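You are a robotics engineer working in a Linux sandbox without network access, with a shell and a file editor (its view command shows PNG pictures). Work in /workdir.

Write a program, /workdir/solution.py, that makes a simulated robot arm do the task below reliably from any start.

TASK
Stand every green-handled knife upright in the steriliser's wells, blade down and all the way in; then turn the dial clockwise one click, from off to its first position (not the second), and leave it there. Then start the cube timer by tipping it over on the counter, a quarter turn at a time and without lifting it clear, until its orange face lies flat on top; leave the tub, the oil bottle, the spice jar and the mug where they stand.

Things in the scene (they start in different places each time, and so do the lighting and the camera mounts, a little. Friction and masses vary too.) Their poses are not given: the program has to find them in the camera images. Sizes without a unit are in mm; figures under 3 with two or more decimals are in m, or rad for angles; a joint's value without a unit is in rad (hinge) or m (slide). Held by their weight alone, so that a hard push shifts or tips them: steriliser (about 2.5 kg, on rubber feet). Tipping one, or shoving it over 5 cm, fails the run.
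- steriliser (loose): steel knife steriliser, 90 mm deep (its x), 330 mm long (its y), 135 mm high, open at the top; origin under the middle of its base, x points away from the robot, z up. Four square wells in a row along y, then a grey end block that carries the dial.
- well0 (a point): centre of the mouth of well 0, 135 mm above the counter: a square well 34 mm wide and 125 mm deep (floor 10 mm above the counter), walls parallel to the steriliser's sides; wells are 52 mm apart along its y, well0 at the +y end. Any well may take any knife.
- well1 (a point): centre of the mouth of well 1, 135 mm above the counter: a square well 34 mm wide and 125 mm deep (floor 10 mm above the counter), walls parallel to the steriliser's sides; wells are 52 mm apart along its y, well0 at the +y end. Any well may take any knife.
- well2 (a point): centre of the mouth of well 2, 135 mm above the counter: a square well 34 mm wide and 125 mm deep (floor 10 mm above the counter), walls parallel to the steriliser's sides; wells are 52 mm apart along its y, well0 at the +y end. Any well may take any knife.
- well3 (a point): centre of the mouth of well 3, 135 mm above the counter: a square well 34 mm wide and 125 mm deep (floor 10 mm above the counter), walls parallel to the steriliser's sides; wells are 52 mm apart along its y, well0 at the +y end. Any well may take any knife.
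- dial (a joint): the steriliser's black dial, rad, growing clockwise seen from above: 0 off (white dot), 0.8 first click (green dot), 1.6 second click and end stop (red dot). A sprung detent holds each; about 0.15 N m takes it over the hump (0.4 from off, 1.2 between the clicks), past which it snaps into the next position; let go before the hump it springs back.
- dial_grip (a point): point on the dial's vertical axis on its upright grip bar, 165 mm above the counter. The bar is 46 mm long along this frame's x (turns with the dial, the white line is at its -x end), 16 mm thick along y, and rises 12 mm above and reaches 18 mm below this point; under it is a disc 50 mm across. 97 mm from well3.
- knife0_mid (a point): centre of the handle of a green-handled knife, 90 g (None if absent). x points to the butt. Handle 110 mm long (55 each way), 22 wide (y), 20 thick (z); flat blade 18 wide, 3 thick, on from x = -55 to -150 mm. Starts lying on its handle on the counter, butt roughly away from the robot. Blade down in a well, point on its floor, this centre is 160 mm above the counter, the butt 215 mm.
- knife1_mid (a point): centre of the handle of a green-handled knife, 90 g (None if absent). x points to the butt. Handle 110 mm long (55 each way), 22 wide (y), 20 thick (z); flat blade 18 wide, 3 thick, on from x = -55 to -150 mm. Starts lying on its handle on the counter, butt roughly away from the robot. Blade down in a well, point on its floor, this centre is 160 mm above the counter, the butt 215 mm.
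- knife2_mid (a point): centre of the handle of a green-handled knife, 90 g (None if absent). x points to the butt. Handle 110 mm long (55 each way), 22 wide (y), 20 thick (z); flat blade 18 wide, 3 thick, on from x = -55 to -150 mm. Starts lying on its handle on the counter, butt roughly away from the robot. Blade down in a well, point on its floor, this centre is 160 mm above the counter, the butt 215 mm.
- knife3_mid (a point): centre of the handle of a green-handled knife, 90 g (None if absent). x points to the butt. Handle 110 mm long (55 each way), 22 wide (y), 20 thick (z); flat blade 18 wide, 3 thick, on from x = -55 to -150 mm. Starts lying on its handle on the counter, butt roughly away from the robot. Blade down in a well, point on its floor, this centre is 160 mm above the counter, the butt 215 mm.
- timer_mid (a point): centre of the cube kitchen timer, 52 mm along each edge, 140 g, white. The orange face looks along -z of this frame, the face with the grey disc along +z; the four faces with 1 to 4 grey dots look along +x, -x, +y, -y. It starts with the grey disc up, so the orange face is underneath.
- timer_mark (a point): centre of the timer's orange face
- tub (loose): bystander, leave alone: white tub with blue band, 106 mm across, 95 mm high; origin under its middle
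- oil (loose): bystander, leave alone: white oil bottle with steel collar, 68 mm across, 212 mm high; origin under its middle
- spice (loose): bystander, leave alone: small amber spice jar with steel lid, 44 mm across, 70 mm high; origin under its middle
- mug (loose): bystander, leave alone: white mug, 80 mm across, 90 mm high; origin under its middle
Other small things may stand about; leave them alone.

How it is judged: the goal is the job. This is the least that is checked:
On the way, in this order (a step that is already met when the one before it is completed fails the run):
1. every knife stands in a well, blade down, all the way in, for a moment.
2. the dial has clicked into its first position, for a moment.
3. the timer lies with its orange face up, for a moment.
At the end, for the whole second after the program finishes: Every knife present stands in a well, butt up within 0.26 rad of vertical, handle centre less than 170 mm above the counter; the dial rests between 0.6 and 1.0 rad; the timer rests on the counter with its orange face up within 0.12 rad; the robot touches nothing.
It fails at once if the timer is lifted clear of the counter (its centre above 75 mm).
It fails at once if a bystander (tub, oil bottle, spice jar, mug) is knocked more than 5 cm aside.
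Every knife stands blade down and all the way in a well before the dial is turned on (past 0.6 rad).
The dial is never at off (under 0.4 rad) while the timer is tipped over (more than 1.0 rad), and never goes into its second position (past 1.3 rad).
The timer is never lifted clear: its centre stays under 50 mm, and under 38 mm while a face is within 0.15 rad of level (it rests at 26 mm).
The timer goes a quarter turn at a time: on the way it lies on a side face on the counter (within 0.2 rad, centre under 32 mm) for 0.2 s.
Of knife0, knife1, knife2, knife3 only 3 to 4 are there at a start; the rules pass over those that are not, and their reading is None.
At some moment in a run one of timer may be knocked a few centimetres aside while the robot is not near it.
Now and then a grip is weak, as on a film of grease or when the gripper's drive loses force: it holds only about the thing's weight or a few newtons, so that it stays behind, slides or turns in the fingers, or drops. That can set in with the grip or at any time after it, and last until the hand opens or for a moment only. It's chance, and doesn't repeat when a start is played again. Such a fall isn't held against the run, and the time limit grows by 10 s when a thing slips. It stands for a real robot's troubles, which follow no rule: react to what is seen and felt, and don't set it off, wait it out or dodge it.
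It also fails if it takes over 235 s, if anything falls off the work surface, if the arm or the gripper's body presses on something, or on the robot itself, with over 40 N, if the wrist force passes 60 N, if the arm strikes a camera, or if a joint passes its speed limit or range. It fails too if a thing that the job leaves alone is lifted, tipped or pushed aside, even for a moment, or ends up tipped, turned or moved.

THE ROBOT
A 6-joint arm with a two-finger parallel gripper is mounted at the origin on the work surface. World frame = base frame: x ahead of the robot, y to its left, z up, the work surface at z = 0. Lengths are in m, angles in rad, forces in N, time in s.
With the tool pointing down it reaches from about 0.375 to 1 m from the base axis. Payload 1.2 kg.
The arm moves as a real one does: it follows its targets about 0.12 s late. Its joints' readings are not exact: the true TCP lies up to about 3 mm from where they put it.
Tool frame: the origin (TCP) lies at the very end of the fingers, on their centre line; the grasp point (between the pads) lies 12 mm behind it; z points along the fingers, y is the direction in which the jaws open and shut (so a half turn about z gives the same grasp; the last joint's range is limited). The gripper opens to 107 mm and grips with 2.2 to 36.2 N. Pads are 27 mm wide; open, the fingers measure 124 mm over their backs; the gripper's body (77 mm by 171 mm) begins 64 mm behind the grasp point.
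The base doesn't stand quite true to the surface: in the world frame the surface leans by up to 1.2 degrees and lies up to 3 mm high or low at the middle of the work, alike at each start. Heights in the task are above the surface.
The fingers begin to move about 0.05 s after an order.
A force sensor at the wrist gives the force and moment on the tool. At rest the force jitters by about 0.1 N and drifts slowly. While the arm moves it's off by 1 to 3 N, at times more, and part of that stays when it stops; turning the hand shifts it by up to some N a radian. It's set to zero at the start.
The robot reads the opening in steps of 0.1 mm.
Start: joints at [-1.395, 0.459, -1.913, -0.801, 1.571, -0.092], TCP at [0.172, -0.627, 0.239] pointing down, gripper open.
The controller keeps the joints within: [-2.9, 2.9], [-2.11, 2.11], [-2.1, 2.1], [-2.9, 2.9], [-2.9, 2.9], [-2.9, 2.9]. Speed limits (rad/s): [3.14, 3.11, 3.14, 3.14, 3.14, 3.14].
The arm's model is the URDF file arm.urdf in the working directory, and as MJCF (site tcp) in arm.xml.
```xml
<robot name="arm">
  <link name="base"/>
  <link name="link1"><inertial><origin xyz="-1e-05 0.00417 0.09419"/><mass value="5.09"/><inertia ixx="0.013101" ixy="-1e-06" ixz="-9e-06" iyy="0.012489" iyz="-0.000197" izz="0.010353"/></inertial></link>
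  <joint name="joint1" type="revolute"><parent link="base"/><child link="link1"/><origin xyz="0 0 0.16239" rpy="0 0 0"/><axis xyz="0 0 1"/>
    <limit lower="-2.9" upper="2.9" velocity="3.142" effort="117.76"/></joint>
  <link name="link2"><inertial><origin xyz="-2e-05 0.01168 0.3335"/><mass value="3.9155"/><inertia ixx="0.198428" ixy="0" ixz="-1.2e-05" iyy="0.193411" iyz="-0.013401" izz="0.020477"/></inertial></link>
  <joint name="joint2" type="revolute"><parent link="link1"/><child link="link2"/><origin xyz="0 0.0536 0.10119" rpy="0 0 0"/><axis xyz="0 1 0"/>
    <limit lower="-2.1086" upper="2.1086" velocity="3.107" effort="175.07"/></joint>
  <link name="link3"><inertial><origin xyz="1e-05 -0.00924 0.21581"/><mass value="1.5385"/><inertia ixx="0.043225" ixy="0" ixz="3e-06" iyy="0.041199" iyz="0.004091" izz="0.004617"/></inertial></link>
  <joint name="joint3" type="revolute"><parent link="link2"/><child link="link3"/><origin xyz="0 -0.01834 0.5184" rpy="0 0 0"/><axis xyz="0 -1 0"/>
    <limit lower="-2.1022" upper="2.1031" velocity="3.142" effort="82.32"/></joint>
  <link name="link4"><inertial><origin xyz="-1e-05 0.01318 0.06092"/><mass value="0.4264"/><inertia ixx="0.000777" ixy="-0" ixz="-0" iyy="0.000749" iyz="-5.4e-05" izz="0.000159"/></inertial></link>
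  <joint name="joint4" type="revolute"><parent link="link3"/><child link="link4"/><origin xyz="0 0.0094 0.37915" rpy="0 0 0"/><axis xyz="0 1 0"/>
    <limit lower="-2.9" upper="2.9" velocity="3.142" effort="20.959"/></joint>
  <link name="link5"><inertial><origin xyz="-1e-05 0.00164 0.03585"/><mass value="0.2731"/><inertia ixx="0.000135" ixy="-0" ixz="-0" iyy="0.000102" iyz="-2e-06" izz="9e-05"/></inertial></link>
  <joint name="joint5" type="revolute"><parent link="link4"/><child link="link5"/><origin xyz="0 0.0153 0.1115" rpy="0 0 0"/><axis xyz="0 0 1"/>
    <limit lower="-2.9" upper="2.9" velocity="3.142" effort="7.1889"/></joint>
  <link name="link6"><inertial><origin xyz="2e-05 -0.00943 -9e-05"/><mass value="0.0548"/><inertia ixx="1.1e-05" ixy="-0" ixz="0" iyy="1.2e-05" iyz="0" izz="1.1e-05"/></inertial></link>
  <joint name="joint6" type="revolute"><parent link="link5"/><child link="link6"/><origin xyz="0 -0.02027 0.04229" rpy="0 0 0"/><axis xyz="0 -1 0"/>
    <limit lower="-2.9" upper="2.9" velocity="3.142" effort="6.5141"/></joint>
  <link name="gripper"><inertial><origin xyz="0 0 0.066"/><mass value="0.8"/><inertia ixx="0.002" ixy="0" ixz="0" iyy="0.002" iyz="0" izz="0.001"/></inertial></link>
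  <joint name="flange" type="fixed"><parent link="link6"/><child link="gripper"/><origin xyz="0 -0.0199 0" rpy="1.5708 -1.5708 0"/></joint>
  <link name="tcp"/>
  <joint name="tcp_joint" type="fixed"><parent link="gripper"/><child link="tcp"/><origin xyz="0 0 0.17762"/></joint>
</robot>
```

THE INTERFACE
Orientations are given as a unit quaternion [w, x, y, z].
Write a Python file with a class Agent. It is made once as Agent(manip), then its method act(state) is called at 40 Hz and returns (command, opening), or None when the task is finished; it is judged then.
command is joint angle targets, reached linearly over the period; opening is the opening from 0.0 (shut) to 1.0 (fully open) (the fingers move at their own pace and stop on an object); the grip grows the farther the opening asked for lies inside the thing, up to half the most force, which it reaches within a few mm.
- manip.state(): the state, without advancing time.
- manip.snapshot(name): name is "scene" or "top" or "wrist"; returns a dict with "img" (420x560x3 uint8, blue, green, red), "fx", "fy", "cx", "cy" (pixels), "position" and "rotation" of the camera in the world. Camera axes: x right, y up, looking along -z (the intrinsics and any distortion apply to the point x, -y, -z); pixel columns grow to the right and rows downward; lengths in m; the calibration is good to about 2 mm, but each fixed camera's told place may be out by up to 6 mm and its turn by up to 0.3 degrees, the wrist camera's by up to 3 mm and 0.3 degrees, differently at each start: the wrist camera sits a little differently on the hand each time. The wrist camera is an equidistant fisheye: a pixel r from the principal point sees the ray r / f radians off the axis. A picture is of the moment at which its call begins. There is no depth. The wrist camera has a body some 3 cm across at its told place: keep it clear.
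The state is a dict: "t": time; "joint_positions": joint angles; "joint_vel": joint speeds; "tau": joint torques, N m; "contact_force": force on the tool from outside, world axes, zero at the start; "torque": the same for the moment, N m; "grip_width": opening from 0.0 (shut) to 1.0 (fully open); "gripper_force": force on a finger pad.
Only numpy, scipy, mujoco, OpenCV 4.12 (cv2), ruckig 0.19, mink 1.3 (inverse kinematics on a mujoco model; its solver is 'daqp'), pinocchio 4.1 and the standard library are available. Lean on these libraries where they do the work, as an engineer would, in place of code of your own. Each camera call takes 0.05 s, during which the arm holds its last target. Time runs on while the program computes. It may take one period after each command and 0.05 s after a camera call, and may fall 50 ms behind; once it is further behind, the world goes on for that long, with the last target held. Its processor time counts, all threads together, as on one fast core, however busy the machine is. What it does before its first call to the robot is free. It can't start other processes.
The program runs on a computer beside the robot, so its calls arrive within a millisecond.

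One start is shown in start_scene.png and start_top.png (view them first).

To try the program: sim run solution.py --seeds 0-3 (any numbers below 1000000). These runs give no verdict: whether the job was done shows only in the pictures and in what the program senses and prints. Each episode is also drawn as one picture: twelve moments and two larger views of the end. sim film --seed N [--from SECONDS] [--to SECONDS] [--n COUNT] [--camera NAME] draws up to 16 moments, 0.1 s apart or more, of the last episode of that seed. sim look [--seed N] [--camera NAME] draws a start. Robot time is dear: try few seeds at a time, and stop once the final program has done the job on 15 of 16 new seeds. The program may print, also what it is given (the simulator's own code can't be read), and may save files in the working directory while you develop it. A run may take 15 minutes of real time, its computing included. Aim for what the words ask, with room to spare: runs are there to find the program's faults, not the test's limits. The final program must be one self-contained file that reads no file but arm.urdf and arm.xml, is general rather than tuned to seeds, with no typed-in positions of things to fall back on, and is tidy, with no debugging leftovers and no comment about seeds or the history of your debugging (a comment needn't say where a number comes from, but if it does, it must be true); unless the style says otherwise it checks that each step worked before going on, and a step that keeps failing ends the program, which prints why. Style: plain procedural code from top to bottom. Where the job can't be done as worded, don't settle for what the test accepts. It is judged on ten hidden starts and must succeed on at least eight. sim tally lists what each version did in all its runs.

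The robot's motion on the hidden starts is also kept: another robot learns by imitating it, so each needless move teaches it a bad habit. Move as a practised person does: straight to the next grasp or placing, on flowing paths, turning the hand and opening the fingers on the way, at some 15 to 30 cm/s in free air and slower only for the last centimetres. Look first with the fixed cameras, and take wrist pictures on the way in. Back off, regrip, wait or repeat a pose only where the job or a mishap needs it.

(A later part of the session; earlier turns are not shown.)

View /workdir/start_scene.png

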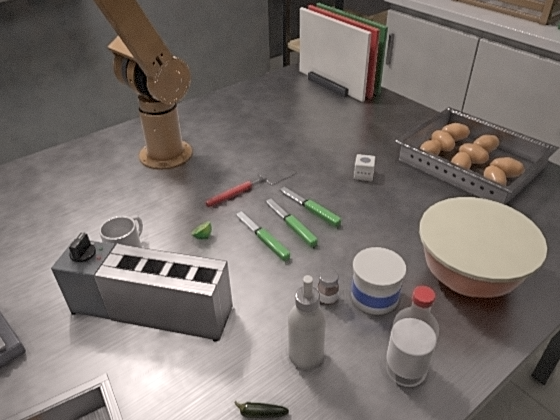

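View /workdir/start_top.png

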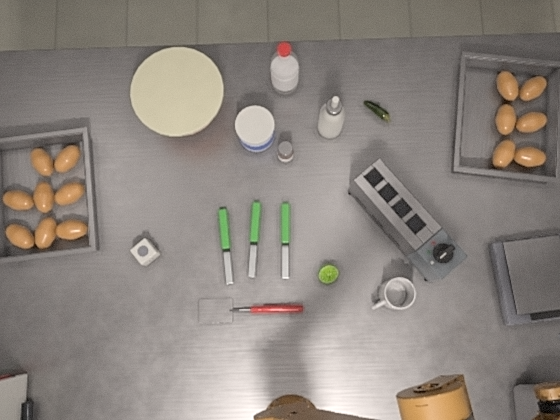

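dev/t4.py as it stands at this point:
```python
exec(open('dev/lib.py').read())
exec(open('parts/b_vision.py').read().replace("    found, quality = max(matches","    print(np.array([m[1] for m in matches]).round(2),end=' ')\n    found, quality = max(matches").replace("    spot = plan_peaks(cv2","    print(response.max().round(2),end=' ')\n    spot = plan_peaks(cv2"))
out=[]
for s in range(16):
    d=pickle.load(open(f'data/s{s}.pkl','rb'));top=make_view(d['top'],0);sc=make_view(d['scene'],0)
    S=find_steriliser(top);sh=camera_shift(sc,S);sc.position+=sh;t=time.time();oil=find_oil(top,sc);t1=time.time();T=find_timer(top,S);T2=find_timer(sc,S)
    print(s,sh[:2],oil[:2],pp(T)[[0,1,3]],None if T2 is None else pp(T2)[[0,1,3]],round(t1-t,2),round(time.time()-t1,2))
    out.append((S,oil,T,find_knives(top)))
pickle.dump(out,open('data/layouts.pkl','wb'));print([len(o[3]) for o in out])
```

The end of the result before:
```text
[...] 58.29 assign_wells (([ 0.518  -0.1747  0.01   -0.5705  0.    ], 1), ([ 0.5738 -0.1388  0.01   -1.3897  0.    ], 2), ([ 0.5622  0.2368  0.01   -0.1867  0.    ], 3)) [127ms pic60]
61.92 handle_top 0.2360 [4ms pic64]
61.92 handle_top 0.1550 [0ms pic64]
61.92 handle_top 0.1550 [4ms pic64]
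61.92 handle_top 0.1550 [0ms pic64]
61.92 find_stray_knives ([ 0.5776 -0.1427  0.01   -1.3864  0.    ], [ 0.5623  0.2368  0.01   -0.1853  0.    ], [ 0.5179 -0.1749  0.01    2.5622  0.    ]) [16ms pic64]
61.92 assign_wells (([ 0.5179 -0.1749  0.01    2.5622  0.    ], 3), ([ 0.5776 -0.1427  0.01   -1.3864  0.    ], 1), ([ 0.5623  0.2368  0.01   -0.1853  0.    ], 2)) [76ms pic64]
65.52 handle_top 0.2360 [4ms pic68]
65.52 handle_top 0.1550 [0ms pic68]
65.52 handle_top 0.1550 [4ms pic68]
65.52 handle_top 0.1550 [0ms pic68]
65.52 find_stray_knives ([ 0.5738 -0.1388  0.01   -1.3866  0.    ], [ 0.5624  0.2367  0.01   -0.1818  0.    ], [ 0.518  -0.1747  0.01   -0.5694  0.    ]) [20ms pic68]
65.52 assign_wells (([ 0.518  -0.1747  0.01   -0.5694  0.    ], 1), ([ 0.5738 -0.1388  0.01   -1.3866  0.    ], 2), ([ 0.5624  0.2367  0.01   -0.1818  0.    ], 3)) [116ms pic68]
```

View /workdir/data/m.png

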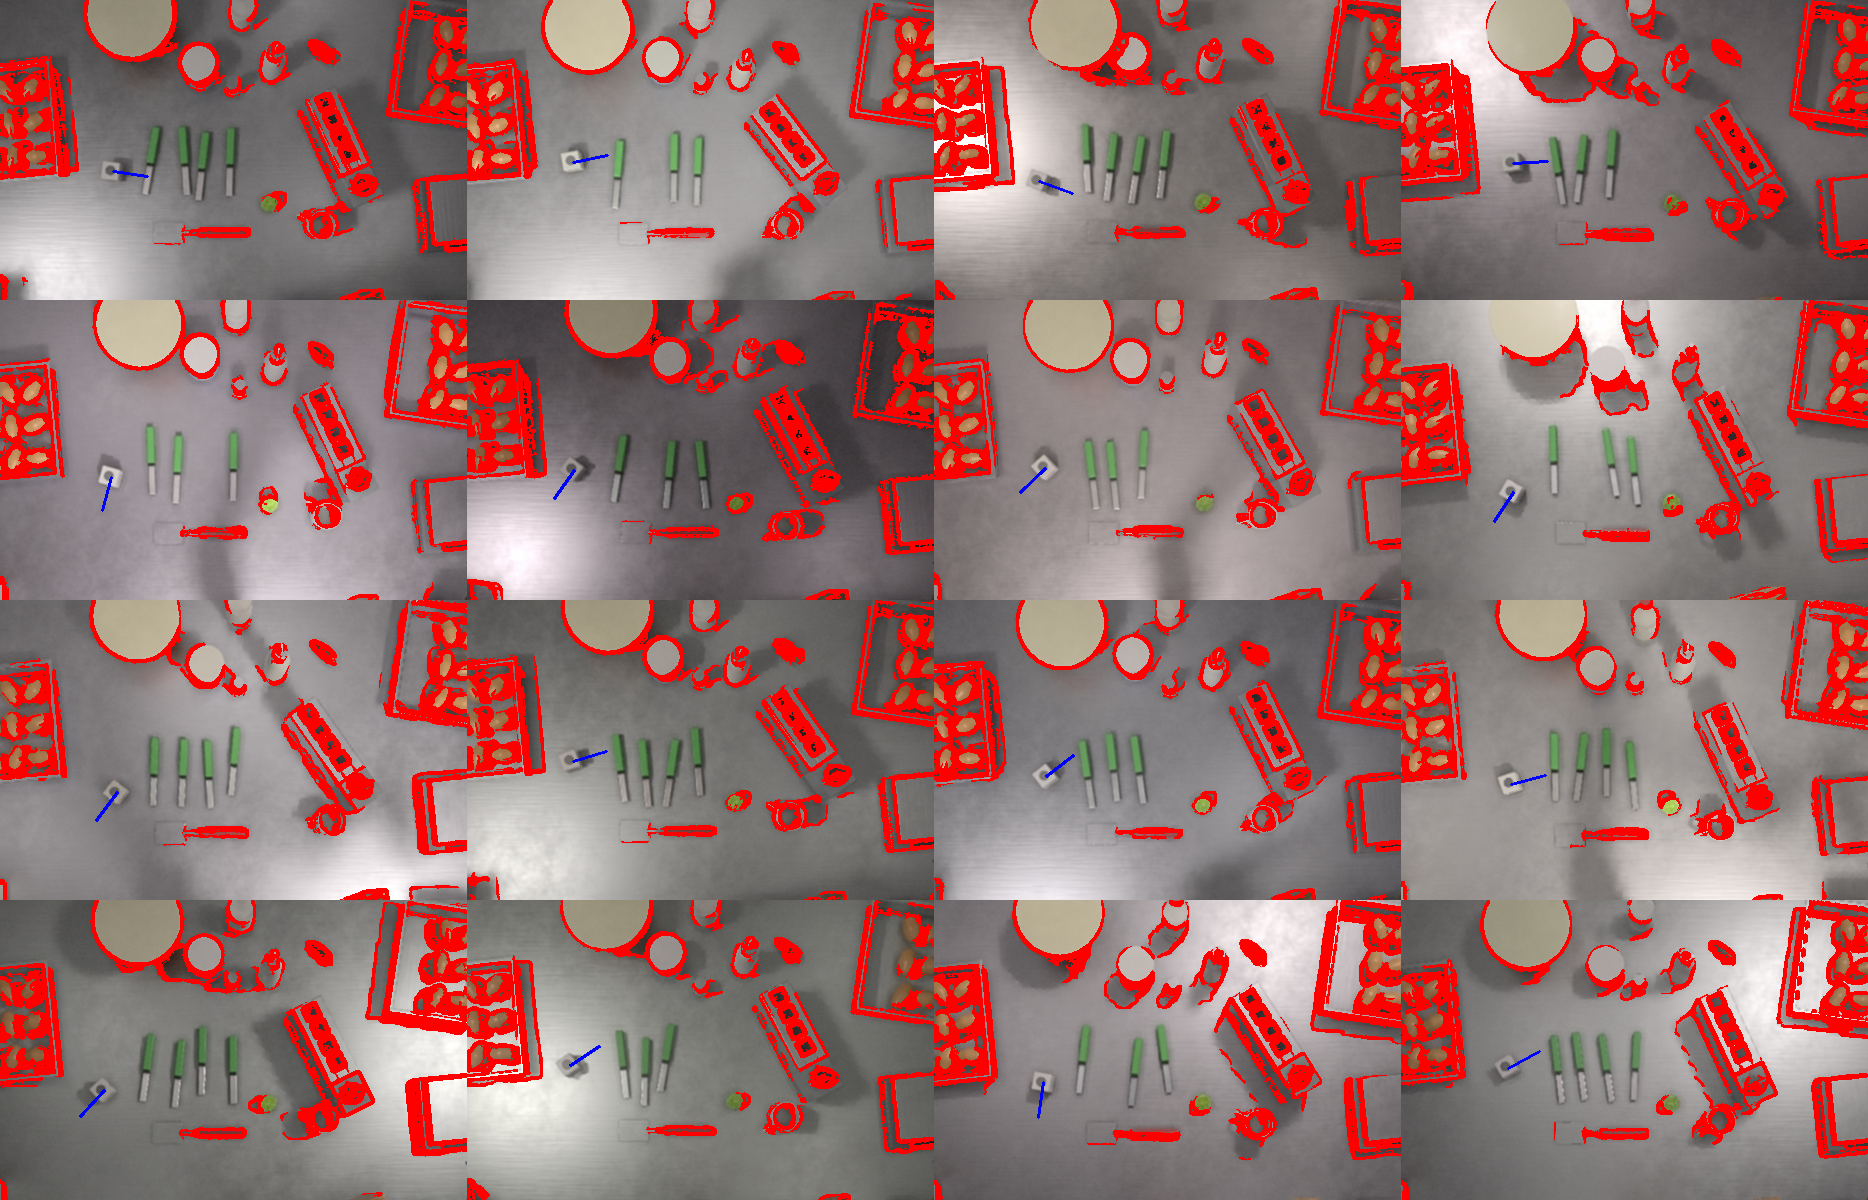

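```bash
cd /workdir; cp data/r0.pkl data/rA.pkl; cat > dev/pics.py <<'E'
exec(open('dev/lib.py').read())
o=[]
for a in sys.argv[1:]:
    s,ids=a.split(':');L,P,E,K=pickle.load(open(f'data/r{s}.pkl','rb'))
    for i in map(int,ids.split(',')):
        c=P[i];v=make_view(c,c['name']=='wrist');im=c['img'].copy()
        cv2.drawContours(im,cv2.findContours(green_mask(v),0,1)[0],-1,(255,0,255),1)
        cv2.putText(im,f"{s}:{i} t={c['st']['t']:.1f}",(5,412),0,.6,(0,255,255),2);o.append(im)
mont(o,3)
E
python dev/pics.py A:2,4,7,8,9,30,32,33,34,40,41,42,46,49,48
```

View /workdir/data/m.png

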